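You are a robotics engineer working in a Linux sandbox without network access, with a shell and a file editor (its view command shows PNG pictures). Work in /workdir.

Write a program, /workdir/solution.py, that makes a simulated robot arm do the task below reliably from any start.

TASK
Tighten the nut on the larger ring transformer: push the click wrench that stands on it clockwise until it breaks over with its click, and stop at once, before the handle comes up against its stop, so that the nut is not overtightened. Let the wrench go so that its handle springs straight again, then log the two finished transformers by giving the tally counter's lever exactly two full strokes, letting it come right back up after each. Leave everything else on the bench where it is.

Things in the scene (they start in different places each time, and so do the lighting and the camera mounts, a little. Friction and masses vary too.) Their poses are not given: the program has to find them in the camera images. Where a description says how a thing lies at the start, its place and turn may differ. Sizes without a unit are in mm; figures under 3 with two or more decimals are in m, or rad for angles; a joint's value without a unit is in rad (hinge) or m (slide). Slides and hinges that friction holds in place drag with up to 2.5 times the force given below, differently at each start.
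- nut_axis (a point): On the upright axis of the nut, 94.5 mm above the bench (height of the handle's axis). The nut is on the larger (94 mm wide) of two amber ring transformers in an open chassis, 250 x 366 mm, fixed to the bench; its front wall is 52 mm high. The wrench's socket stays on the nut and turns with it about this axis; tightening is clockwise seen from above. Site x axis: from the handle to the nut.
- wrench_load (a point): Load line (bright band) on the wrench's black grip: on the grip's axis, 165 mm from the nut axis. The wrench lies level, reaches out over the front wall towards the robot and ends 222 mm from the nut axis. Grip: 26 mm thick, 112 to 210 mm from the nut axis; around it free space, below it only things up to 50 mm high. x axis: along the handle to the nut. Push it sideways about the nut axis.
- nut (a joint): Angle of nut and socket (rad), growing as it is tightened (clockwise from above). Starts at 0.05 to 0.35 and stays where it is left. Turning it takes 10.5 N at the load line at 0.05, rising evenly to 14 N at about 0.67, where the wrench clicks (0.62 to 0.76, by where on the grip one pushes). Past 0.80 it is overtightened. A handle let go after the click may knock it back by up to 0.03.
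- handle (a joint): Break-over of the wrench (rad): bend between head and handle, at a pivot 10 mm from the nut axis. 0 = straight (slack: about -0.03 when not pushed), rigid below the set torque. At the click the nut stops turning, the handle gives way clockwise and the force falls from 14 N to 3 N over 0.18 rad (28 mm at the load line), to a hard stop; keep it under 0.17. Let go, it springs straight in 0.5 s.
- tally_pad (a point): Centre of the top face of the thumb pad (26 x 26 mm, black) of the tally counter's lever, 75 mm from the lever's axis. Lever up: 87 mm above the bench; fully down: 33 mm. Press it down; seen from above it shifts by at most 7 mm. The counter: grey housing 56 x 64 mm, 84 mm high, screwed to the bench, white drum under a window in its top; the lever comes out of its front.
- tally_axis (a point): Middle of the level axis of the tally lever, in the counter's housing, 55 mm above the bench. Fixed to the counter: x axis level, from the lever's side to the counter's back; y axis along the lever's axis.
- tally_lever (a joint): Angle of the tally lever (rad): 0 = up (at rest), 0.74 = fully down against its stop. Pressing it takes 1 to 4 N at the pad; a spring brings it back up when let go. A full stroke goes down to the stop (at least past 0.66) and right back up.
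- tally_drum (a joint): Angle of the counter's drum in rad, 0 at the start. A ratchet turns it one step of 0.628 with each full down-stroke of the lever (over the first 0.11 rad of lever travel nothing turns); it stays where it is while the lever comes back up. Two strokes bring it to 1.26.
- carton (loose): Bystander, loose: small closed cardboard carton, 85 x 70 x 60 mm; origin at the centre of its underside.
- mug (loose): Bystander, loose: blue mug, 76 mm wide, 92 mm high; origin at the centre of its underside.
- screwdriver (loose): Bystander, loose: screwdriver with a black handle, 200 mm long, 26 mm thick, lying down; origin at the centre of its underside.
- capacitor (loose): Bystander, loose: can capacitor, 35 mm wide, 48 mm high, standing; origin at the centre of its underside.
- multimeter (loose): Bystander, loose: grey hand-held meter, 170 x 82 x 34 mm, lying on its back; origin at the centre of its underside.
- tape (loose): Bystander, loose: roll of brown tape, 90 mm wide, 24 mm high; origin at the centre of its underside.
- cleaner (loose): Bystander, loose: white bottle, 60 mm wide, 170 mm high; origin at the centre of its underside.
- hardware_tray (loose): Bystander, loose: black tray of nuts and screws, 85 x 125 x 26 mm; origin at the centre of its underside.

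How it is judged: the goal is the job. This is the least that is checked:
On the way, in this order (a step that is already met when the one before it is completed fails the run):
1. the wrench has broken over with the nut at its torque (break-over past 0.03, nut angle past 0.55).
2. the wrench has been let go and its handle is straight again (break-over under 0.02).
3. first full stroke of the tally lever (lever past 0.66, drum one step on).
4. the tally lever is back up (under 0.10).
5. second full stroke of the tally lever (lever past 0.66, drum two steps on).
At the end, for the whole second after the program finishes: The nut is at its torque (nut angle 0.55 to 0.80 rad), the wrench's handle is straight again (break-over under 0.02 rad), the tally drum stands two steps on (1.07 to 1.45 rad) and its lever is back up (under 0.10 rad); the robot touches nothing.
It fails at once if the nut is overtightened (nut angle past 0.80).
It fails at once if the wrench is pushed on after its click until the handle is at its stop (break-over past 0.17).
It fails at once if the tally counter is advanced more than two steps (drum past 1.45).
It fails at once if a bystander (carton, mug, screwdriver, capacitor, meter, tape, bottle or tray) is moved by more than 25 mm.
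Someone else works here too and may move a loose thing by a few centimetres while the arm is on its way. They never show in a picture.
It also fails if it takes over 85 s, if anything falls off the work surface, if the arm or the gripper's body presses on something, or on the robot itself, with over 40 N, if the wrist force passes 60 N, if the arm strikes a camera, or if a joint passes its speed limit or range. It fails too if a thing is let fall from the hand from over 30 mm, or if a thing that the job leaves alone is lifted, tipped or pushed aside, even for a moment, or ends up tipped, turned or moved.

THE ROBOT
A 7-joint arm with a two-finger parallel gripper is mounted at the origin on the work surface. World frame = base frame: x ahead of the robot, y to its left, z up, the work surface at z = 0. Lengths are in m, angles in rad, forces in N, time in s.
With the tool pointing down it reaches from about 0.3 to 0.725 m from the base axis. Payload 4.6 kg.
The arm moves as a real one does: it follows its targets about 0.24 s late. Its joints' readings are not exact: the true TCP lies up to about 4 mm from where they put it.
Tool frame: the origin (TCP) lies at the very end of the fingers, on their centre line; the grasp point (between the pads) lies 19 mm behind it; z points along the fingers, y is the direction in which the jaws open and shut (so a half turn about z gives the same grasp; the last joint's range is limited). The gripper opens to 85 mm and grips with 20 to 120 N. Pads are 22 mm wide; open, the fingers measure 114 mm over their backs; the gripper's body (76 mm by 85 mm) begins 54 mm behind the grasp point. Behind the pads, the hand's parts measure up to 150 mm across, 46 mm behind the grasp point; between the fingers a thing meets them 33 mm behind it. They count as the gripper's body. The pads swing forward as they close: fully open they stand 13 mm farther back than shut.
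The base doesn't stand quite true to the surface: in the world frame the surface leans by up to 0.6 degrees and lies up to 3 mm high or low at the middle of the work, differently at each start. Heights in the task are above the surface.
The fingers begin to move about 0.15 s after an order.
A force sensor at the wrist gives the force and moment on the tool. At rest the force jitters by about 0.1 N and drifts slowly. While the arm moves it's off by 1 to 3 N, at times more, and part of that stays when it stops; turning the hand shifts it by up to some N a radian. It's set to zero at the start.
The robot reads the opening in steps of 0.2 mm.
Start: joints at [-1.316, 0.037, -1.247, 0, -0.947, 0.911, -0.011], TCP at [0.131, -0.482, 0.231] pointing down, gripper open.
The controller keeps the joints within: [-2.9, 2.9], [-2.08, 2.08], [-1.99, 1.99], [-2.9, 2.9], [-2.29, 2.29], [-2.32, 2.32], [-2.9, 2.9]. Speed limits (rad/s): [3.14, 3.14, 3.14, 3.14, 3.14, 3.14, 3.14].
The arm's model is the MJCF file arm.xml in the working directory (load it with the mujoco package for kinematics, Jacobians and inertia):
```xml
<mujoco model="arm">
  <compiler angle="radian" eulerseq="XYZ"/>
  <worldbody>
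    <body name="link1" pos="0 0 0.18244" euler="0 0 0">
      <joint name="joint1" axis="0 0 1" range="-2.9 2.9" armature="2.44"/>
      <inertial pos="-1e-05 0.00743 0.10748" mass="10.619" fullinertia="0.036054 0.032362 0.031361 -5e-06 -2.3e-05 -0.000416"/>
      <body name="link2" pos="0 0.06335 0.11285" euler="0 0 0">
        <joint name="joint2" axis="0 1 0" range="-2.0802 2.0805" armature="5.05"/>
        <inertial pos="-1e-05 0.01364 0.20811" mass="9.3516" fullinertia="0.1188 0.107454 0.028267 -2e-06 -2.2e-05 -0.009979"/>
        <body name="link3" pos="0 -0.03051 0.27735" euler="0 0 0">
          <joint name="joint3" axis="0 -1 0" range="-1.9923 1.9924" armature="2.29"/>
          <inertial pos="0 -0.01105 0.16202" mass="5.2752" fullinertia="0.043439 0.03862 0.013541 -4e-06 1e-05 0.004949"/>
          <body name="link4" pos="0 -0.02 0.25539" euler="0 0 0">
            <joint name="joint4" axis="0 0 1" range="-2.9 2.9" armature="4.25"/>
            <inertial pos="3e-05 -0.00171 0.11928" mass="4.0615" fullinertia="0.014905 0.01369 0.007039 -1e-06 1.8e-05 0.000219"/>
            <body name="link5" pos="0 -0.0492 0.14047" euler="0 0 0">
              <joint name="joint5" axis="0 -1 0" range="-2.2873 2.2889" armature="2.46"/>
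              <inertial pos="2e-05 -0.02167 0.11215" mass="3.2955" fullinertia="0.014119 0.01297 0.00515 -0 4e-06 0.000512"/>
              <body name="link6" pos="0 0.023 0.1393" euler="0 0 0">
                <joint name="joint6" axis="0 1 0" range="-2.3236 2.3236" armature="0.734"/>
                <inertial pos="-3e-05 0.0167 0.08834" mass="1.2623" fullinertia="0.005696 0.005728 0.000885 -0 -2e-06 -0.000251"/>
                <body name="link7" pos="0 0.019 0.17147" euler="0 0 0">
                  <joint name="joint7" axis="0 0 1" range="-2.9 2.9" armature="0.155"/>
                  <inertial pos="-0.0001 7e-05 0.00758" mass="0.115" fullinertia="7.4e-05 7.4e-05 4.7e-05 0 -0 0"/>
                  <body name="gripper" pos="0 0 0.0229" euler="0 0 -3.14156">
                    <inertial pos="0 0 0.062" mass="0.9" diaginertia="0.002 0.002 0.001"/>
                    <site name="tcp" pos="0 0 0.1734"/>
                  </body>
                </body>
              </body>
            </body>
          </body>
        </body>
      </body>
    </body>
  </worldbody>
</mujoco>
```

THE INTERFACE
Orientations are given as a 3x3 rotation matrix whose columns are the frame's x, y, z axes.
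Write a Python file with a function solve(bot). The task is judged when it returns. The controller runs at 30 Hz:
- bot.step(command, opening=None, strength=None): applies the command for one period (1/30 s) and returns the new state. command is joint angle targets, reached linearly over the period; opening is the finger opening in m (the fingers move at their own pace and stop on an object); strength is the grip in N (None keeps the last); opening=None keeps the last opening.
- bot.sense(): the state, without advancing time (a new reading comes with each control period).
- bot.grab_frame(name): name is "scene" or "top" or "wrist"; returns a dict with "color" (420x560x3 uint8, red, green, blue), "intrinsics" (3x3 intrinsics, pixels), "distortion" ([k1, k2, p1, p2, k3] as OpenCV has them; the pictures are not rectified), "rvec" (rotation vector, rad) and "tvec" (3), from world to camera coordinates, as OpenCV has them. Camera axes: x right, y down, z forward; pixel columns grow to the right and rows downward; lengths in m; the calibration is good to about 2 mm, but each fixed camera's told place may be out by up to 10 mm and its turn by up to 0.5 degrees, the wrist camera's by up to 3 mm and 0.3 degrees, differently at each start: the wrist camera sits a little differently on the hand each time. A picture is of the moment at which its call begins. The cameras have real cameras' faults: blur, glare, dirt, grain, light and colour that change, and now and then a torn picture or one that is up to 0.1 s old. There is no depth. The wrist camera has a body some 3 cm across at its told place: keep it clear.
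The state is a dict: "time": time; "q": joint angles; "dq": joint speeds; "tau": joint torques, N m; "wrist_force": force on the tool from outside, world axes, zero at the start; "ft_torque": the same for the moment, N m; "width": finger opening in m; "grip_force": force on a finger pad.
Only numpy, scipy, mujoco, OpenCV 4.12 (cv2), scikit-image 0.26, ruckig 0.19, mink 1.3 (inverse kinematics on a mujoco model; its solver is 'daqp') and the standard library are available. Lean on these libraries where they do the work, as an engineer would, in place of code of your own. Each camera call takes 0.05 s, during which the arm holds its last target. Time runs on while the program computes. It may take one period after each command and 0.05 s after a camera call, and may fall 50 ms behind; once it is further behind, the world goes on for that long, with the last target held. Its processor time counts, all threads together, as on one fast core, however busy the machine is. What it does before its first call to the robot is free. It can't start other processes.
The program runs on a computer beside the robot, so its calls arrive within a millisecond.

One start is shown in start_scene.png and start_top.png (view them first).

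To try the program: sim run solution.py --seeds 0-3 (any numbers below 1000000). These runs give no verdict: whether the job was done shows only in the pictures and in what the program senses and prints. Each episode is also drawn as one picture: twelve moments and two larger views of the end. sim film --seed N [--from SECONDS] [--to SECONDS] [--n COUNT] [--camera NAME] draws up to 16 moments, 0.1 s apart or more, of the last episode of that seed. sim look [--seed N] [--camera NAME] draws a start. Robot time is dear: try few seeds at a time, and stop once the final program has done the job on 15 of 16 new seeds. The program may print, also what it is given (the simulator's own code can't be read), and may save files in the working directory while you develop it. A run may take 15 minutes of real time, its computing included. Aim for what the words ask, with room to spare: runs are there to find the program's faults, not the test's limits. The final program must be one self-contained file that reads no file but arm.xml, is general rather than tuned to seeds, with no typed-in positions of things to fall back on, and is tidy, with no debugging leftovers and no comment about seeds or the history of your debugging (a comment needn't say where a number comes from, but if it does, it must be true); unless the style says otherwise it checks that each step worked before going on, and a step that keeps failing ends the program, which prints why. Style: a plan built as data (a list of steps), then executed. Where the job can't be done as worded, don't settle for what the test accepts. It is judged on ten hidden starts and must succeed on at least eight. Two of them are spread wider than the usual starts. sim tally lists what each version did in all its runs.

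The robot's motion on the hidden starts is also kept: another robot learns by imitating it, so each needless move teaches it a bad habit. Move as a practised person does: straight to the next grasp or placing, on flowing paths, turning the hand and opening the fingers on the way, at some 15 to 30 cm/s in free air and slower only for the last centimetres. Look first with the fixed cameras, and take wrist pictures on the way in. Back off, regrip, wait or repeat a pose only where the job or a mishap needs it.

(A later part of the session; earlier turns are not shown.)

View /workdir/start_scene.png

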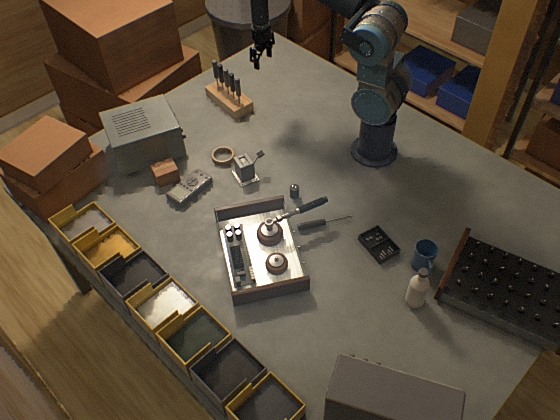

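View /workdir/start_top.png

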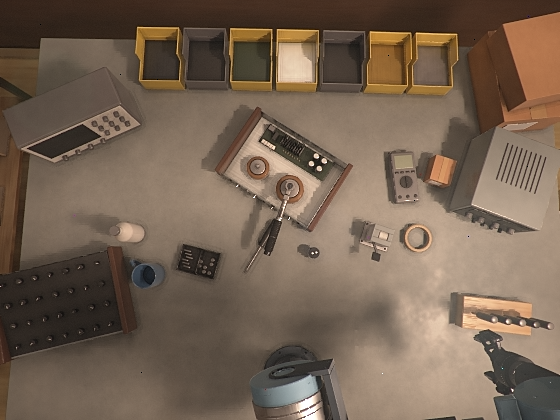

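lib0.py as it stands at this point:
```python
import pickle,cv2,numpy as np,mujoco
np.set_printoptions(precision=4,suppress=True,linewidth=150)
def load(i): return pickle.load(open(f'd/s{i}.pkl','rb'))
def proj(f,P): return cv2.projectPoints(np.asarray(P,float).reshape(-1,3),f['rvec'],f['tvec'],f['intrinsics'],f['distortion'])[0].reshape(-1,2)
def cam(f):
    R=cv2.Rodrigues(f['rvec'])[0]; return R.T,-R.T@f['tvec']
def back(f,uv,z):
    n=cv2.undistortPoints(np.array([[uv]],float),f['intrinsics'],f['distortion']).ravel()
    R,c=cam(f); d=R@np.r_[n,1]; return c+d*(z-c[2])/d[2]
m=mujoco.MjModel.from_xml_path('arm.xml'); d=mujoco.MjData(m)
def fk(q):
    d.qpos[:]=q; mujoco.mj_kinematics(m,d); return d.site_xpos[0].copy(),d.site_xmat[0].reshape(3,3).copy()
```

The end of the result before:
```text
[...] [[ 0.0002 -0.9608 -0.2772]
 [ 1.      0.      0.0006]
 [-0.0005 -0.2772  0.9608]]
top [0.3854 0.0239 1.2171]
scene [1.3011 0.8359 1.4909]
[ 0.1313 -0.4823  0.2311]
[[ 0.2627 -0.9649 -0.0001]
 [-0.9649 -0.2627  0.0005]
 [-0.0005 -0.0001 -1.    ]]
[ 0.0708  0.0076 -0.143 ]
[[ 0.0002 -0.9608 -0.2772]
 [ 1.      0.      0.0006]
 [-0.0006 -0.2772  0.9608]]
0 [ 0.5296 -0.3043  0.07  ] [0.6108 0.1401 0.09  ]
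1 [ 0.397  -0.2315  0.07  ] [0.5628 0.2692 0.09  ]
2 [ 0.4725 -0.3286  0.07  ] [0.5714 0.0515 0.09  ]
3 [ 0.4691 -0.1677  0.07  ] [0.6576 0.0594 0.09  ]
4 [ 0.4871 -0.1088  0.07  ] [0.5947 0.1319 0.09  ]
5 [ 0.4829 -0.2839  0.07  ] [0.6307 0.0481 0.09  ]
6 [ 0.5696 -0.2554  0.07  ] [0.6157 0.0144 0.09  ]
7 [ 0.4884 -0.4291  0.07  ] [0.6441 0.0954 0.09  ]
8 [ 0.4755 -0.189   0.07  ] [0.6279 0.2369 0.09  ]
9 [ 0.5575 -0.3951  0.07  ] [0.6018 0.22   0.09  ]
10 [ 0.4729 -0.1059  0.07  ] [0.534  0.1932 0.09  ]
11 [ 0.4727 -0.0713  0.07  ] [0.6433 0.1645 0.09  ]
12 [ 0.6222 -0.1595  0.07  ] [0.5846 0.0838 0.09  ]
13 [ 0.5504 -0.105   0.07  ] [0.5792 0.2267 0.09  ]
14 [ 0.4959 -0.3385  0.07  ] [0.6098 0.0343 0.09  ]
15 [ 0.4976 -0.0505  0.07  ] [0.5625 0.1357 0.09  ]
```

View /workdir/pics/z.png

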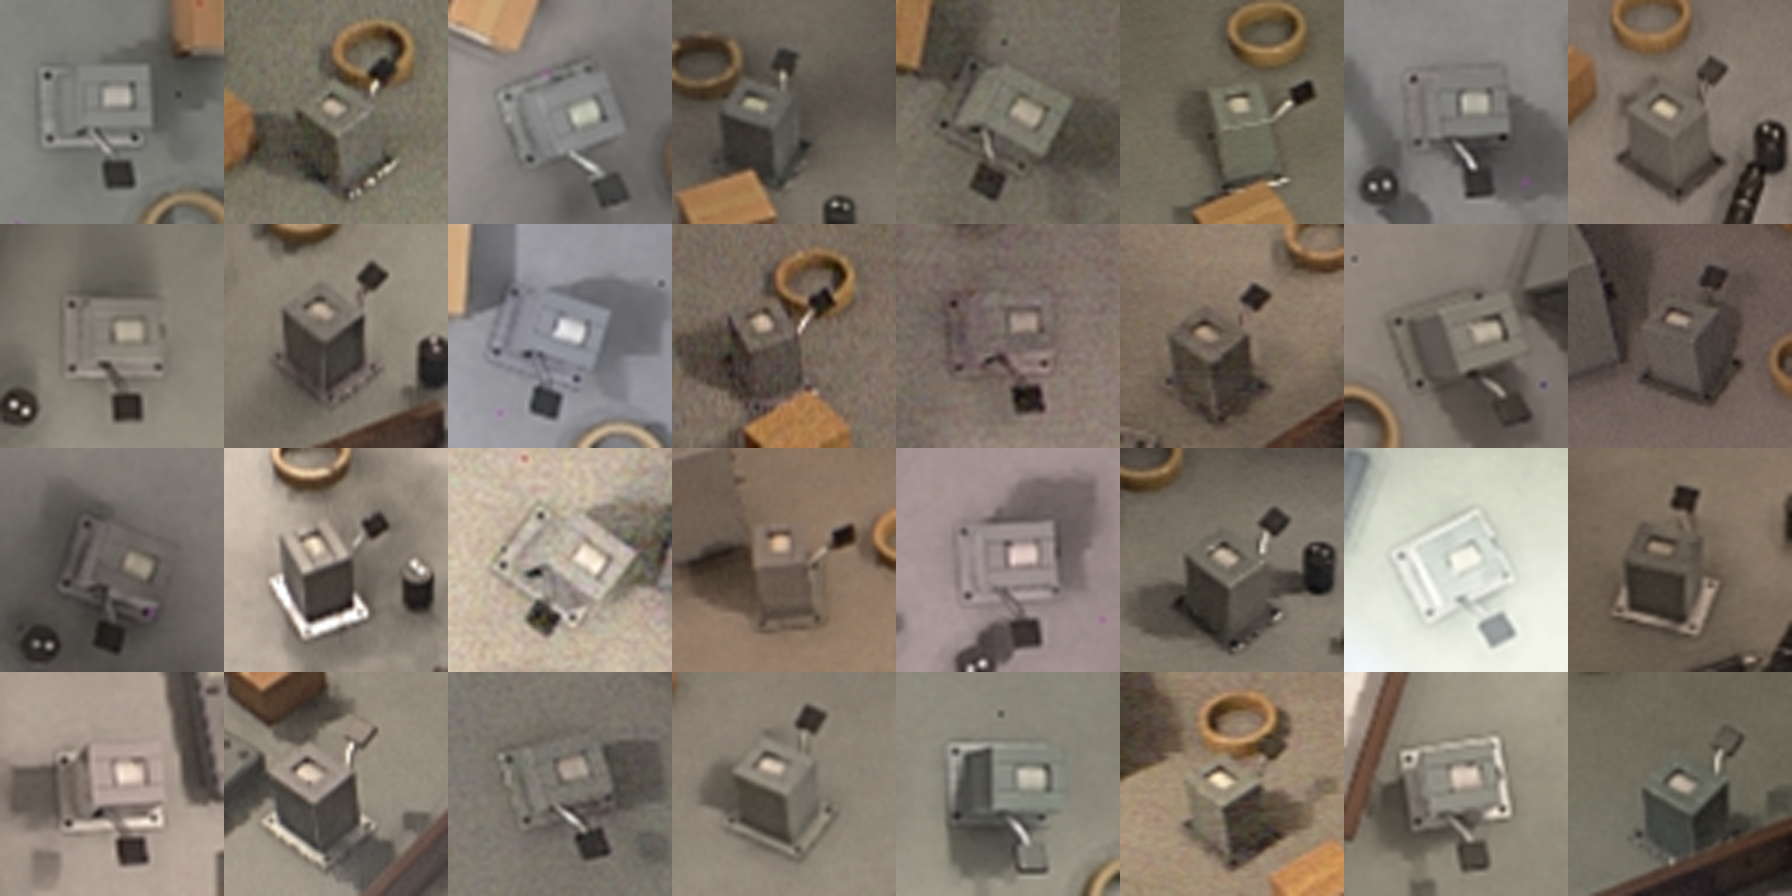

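```bash
cd /workdir; cat > ex1.py <<'E'
import numpy as np, pickle, mujoco, mink
m=mujoco.MjModel.from_xml_path('arm.xml')
def Rz(y): 
    c,s=np.cos(y),np.sin(y); return np.array([[c,s,0],[s,-c,0],[0,0,-1.]])
def solve(bot):
    cfg=mink.Configuration(m); T=mink.FrameTask('tcp','site',1.,.5,lm_damping=1e-3); Po=mink.PostureTask(m,1e-2)
    s=bot.sense(); cfg.update(s['q']); Po.set_target(s['q'])
    top=bot.grab_frame('top')
    import hashlib
    seed=[i for i in range(16) if np.allclose(pickle.load(open(f'd/s{i}.pkl','rb'))['top'][0]['tvec'],top['tvec'])][0]
    tal,nut={4:((.487,-.109),(.595,.132)),14:((.496,-.3385),(.61,.034))}[seed]
    cur=np.array([.1313,-.4823,.231,-1.305]); log=[]; fr=[]
    def go(g,dur,op=0.0):
        nonlocal cur
        g=np.array(g); n=int(dur*30)
        for k in range(1,n+1):
            u=k/n; u=u**3*(10-15*u+6*u*u); p=cur+(g-cur)*u
            T.set_target(mink.SE3.from_rotation_and_translation(mink.SO3.from_matrix(Rz(p[3])),p[:3]))
            for _ in range(3): cfg.integrate_inplace(mink.solve_ik(cfg,[T,Po],1.,'daqp',1e-6),1.)
            log.append((p,cfg.q.copy(),bot.step(cfg.q.copy(),op,100)))
        for k in range(14): log.append((p,cfg.q.copy(),bot.step(cfg.q.copy())))
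        cur=g; fr.append(bot.grab_frame('wrist'))
    go([tal[0]-.07,tal[1]-.1,.23,0],2)
    go([tal[0]-.06,tal[1],.2,0],1)
    go([tal[0]-.06,tal[1],.14,0],.8)
    go([tal[0]-.02,tal[1]+.05,.14,-1.2],1.3)
    go([nut[0]-.16,nut[1]-.06,.22,0],1.6)
    go([nut[0]-.16,nut[1]-.04,.15,0],.8)
    go([nut[0]-.08,nut[1]-.04,.22,0],.8)
    go([nut[0]-.02,nut[1]+.0,.30,0],.8)
    go([nut[0]-.1,nut[1]-.04,.22,-1.5],1.5)
    pickle.dump((log,fr),open(f'd/ex1_{seed}.pkl','wb'))
E
sim run ex1.py --seeds 4; sim run ex1.py --seeds 14; python - <<'E'
from lib0 import *
for s in (4,14):
    log,fr=pickle.load(open(f'd/ex1_{s}.pkl','rb'))
    ims=[f['color'][...,::-1] for f in fr]
    cv2.imwrite(f'pics/w{s}.png',np.vstack([np.hstack(ims[i*3:i*3+3]) for i in range(3)]))
for p,q,s in log[:110:3]: print(round(s['time'],2),p,fk(q)[0]-p[:3],fk(s['q'])[0]-p[:3],s['wrist_force'],s['width'])
E
```

View /workdir/pics/w4.png

View /workdir/pics/w14.png

```text
seed 4: ran (16.6 s)
  peaks (forces smoothed over 0.04 s; joint_speed as a share of its limit): {'wrist_N': 0.71, 'joint_speed': 0.56}
seed 4 drawn, picture: /workdir/pics/film_17_4.png
1 run
seed 14: ran (16.6 s)
  peaks (forces smoothed over 0.04 s; joint_speed as a share of its limit): {'wrist_N': 0.68, 'joint_speed': 0.55}
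seed 14 drawn, picture: /workdir/pics/film_18_14.png
1 run
0.08 [ 0.1313 -0.4823  0.231  -1.3049] [ 0. -0.  0.] [ 0.     -0.      0.0001] [-0.143   0.0126 -0.1546] 0.0854
0.18 [ 0.1321 -0.4822  0.231  -1.3015] [ 0. -0.  0.] [-0.0008 -0.0001  0.0001] [ 0.0308  0.0404 -0.1578] 0.0854
0.28 [ 0.1352 -0.4817  0.231  -1.2877] [ 0.  0. -0.] [-0.0038 -0.0006  0.0001] [-0.0659 -0.398  -0.0073] 0.07540000000000001
0.38 [ 0.1418 -0.4807  0.231  -1.2587] [ 0.  0. -0.] [-0.0092 -0.0012  0.0002] [0.22   0.3563 0.0016] 0.0614
0.48 [ 0.1524 -0.4792  0.2309 -1.2117] [-0.  0. -0.] [-0.0165 -0.0021  0.0001] [-0.63    0.7824 -0.0546] 0.0466
0.58 [ 0.1672 -0.477   0.2309 -1.146 ] [-0.  0. -0.] [-0.0248 -0.0039  0.0001] [-0.5922  0.0204 -0.5806] 0.0308
0.68 [ 0.1861 -0.4742  0.2308 -1.0625] [-0.  0. -0.] [-0.0337 -0.0053  0.0002] [-0.9327  0.9529 -0.018 ] 0.0148
0.78 [ 0.2084 -0.4708  0.2307 -0.9636] [-0.  0. -0.] [-0.0423 -0.0067  0.0002] [-1.1884  1.0892  1.7296] 0.0006000000000000001
0.88 [ 0.2334 -0.4671  0.2307 -0.8527] [-0.  0. -0.] [-0.0499 -0.008   0.0002] [0.0025 2.0252 0.4632] 0.0
0.98 [ 0.2603 -0.4631  0.2306 -0.7338] [-0.      0.0001 -0.    ] [-0.0559 -0.0091  0.0003] [-0.9517  1.6441  0.2067] 0.0
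1.08 [ 0.2879 -0.459   0.2305 -0.6117] [-0.      0.0001 -0.    ] [-0.0599 -0.0099  0.0003] [-0.0662  0.7328 -0.551 ] 0.0
1.18 [ 0.3151 -0.455   0.2304 -0.4913] [-0.0001  0.0001 -0.0001] [-0.0616 -0.0103  0.0003] [-0.5054  0.2561  1.0778] 0.0
1.28 [ 0.3408 -0.4512  0.2303 -0.3772] [-0.0001  0.0001 -0.0001] [-0.0609 -0.0103  0.0004] [-0.161  -0.5626 -1.1362] 0.0
1.38 [ 0.3641 -0.4477  0.2302 -0.2739] [-0.0001  0.0002 -0.0001] [-0.0578 -0.0098  0.0004] [-1.6996  0.3695  0.0159] 0.0
1.48 [ 0.3842 -0.4447  0.2301 -0.185 ] [-0.0001  0.0002 -0.0001] [-0.0525 -0.0089  0.0004] [-0.3586 -2.7704 -0.0634] 0.0
1.58 [ 0.4004 -0.4423  0.2301 -0.1132] [-0.0002  0.0002 -0.0001] [-0.0453 -0.0077  0.0003] [ 1.2037 -1.3688 -0.8146] 0.0
1.68 [ 0.4125 -0.4405  0.23   -0.0599] [-0.0002  0.0002 -0.0001] [-0.0369 -0.0062  0.0002] [ 0.8576  0.3566 -1.4264] 0.0
1.78 [ 0.4203 -0.4393  0.23   -0.0251] [-0.0002  0.0003 -0.0001] [-0.0278 -0.0045  0.0001] [1.7586 0.6433 0.3665] 0.0
1.88 [ 0.4245 -0.4387  0.23   -0.0066] [-0.0002  0.0003 -0.0001] [-0.0188 -0.0029 -0.    ] [ 0.249  -0.4325  0.5535] 0.0
1.98 [ 0.4259 -0.4385  0.23   -0.0005] [-0.0002  0.0003 -0.0001] [-0.011  -0.0015 -0.0001] [-0.0211  0.2354 -1.5876] 0.0
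2.08 [ 0.426  -0.4385  0.23    0.    ] [-0.0002  0.0003 -0.0001] [-0.0056 -0.0006 -0.0002] [0.6108 0.6706 0.0356] 0.0
2.18 [ 0.426  -0.4385  0.23    0.    ] [-0.0002  0.0003 -0.0001] [-0.0027 -0.0001 -0.0001] [-0.2174  0.3916  0.059 ] 0.0
2.28 [ 0.426  -0.4385  0.23    0.    ] [-0.0002  0.0003 -0.0001] [-0.0014  0.0001 -0.0001] [-0.4056  0.141   0.149 ] 0.0
2.38 [ 0.426  -0.4385  0.23    0.    ] [-0.0002  0.0003 -0.0001] [-0.0008  0.0001 -0.0001] [-0.4339  0.6113  0.1161] 0.0
2.48 [ 0.426  -0.4385  0.23    0.    ] [-0.0002  0.0003 -0.0001] [-0.0005  0.0002 -0.0001] [-0.3825  0.1845 -0.1362] 0.0
2.63 [ 0.426  -0.4382  0.2299  0.    ] [-0.0002  0.0003 -0.0001] [-0.0003 -0.     -0.    ] [-0.2576  0.0788 -0.1883] 0.0
2.73 [ 0.4264 -0.435   0.2289  0.    ] [-0.0002  0.0003 -0.0001] [-0.0006 -0.0032  0.001 ] [-0.2169 -0.1417  0.0587] 0.0
2.83 [ 0.4272 -0.4263  0.2263  0.    ] [-0.0002  0.0002 -0.0001] [-0.001  -0.011   0.0035] [-0.5469 -0.1141  0.3636] 0.0
2.93 [ 0.4286 -0.4123  0.2222  0.    ] [-0.0002  0.0002 -0.0001] [-0.0019 -0.0212  0.0064] [-0.3353 -0.1417  0.0198] 0.0
3.03 [ 0.4304 -0.3947  0.2169  0.    ] [-0.0001  0.0002 -0.0001] [-0.003  -0.0305  0.0091] [-1.0169 -0.9229 -0.816 ] 0.0
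3.13 [ 0.4322 -0.3761  0.2113  0.    ] [-0.0001  0.0001 -0.0001] [-0.0035 -0.0368  0.0111] [ 0.6132 -0.3806  0.1179] 0.0
3.23 [ 0.4339 -0.3595  0.2063  0.    ] [-0.0001  0.0001 -0.    ] [-0.0034 -0.0381  0.0117] [-0.5893  0.156  -0.4505] 0.0
3.33 [ 0.4351 -0.3472  0.2026  0.    ] [-0.0001  0.0001 -0.    ] [-0.0029 -0.0339  0.0105] [ 0.0657 -0.3812  1.6632] 0.0
3.43 [ 0.4358 -0.3404  0.2006  0.    ] [-0.0001  0.0001 -0.    ] [-0.002  -0.0253  0.008 ] [0.3232 1.2468 0.9036] 0.0
3.53 [ 0.436  -0.3385  0.2     0.    ] [-0.0001  0.0001 -0.    ] [-0.0011 -0.0151  0.0049] [0.8505 0.156  0.0669] 0.0
3.63 [ 0.436  -0.3385  0.2     0.    ] [-0.0001  0.0001 -0.    ] [-0.0005 -0.0074  0.0025] [-0.7007  0.7004 -1.1613] 0.0
3.73 [ 0.436  -0.3385  0.2     0.    ] [-0.0001  0.0001 -0.    ] [-0.0002 -0.0035  0.0012] [ 0.3398 -0.1276 -0.3236] 0.0
```

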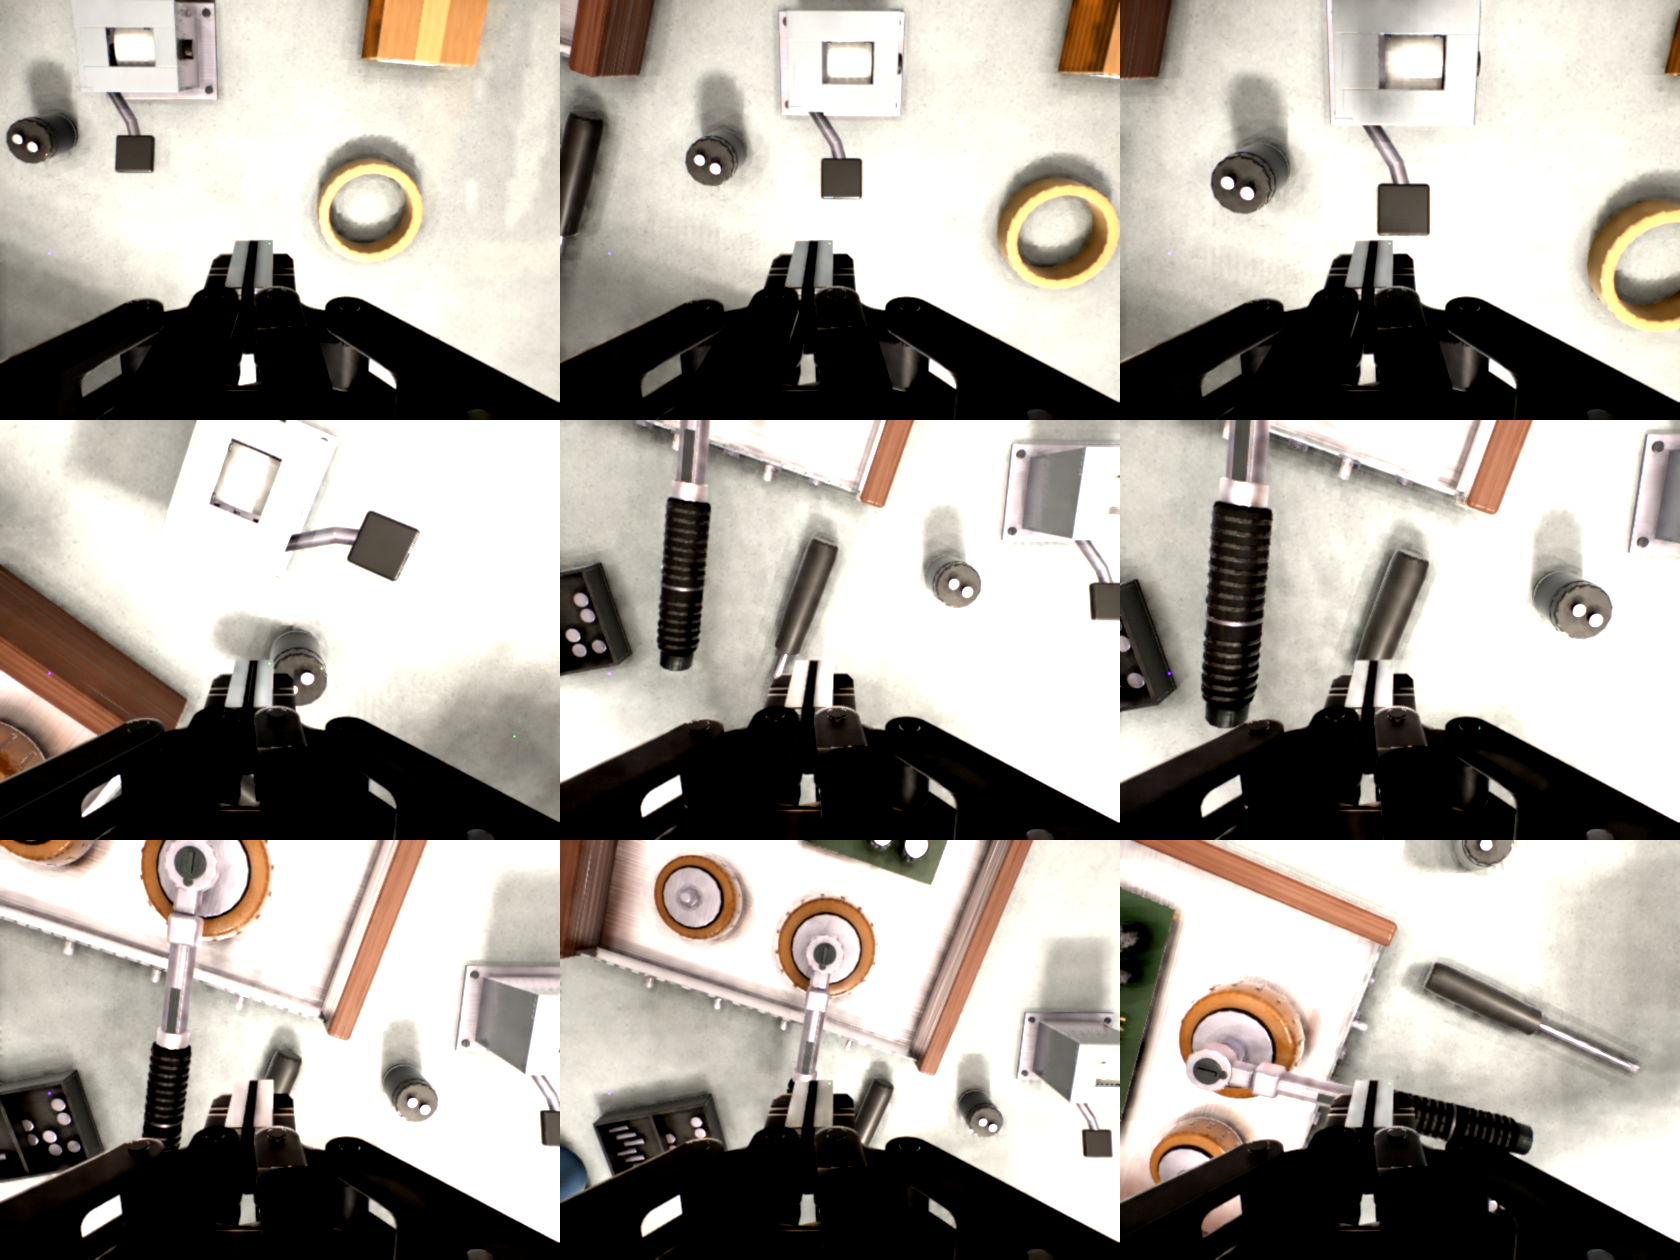

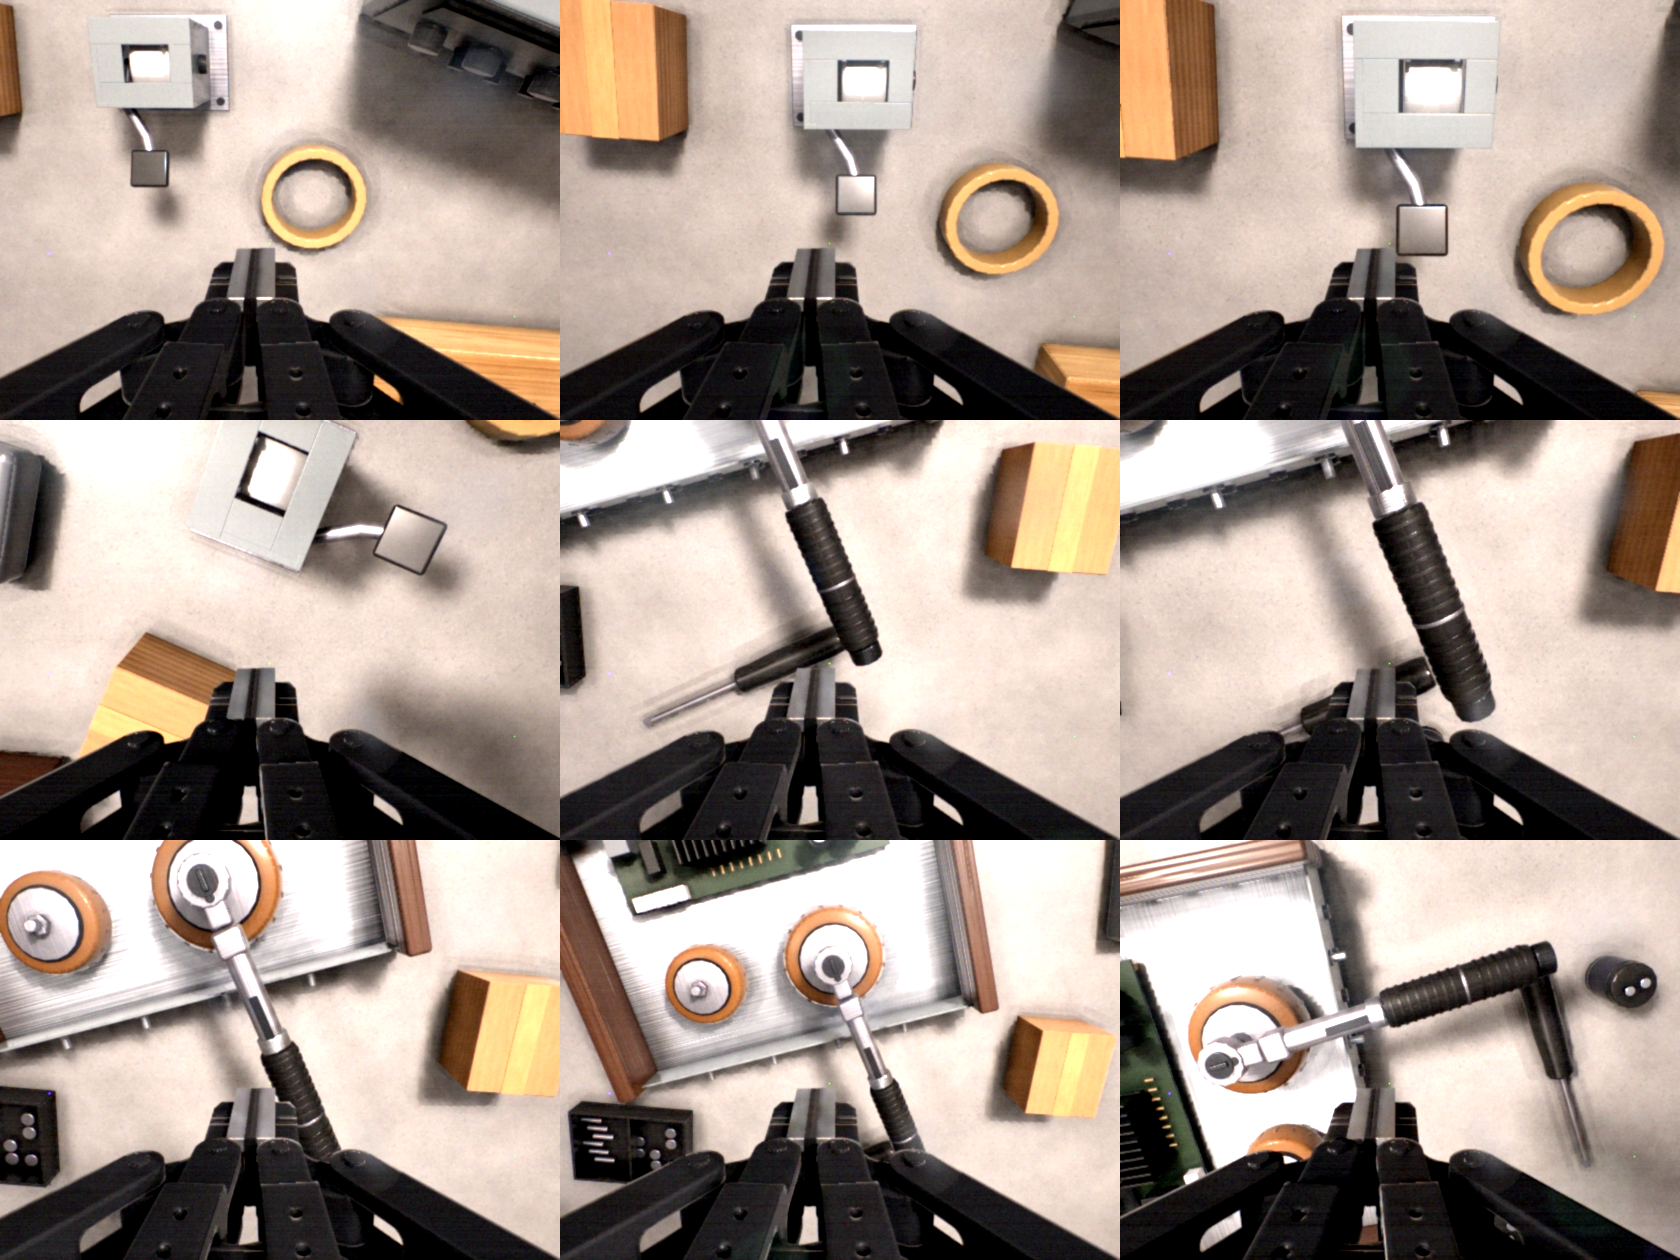

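```bash
cd /workdir; cat >> lib0.py <<'E'
def ortho(f,c,yaw,z,hx,hy,res,grid=0.01):
    # rows: +x up, cols: +y left
    xs=np.arange(hx[1],hx[0],-res); ys=np.arange(hy[1],hy[0],-res)
    X,Y=np.meshgrid(xs,ys,indexing='ij'); co,si=np.cos(yaw),np.sin(yaw)
    P=np.stack([c[0]+co*X-si*Y,c[1]+si*X+co*Y,X*0+z],-1)
    u=proj(f,P).reshape(*X.shape,2).astype(np.float32)
    im=cv2.remap(f['color'],u[...,0],u[...,1],cv2.INTER_CUBIC)[...,::-1].copy()
    if grid:
        for x in np.arange(np.ceil(hx[0]/grid),hx[1]/grid):
            for y in np.arange(np.ceil(hy[0]/grid),hy[1]/grid):
                cv2.circle(im,(int(round((hy[1]-y*grid)/res)),int(round((hx[1]-x*grid)/res))),1 if (x%5 or y%5) else 3,(0,0,255) if x and y else (0,200,0),-1)
    return im
def tri(fs,uvs):
    A=np.zeros((3,3));b=np.zeros(3)
    for f,uv in zip(fs,uvs):
        c=cam(f)[1]; dd=back(f,uv,0)-c; dd/=np.linalg.norm(dd); M=np.eye(3)-np.outer(dd,dd); A+=M;b+=M@c
    return np.linalg.solve(A,b)
E
python - <<'E'
from lib0 import *
log,fr=pickle.load(open('d/ex1_14.pkl','rb'))
pad=tri(fr[:4],[(150,168),(296,194),(302,229),(410,119)]); print(pad)
win=tri(fr[:4],[(146,63),(302,80),(312,86),(273,57)]); print(win)
nut=tri(fr[6:9],[(203,42),(273,126),(101,227)]); print(nut)
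band=tri([fr[4],fr[5],fr[8]],[(279,166),(321,199),(344,149)]); print(band)
sm=tri(fr[6:8],[(33,86),(135,149)]); print(sm)
yaw=np.arctan2(*(win-pad)[1::-1]); print(yaw)
ims=[ortho(fr[k],pad,yaw,z,(-.03,.12),(-.06,.06),.0003) for k,z in [(0,pad[2]),(1,pad[2]-.003),(3,pad[2]-.003),(0,pad[2]-.084)]]
a=np.hstack(ims)
D=load(14)
ims=[ortho(D[k][0],back(D[k][0],uv,.087),yaw,.087,(-.03,.12),(-.06,.06),.0003) for k,uv in [('top',(423.5,241)),('scene',proj(D['scene'][0],pad)[0])]]+[ortho(fr[1],pad,yaw,pad[2]-.084,(-.03,.12),(-.06,.06),.0003),ortho(fr[2],pad,yaw,pad[2]-.003,(-.03,.12),(-.06,.06),.0003)]
cv2.imwrite('pics/z.png',np.vstack([a,np.hstack(ims)]))
wy=np.arctan2(*(nut-band)[1::-1]); print(wy,np.linalg.norm((nut-band)[:2]))
cy=np.arctan2(*(sm-nut)[1::-1])-np.pi/2; print(cy,np.linalg.norm((sm-nut)[:2]))
a=[ortho(fr[k],nut,wy,band[2]-.013,(-.25,.05),(-.05,.05),.0004) for k in (4,8)]
n2=back(D['top'][0],(295.5,179.5),.105)
b=[ortho(D['top'][0],n2,cy,.05,(-.15,.225),(-.17,.28),.0005),ortho(fr[7],nut,cy,.05,(-.15,.225),(-.17,.28),.0005)]
cv2.imwrite('pics/z2.png',np.hstack([x[:750] for x in a+b[:1]]));cv2.imwrite('pics/z3.png',b[1])
E
```

View /workdir/pics/z.png

View /workdir/pics/z2.png

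View /workdir/pics/z3.png

```text
[ 0.4287 -0.3586  0.083 ]
[ 0.498  -0.3615  0.0821]
[0.6137 0.0291 0.103 ]
[ 0.4646 -0.0343  0.114 ]
[0.587  0.1552 0.0551]
-0.041396905929982866
0.40203876559305396 0.16195128983189613
0.20875909057935838 0.1288770891847739
```

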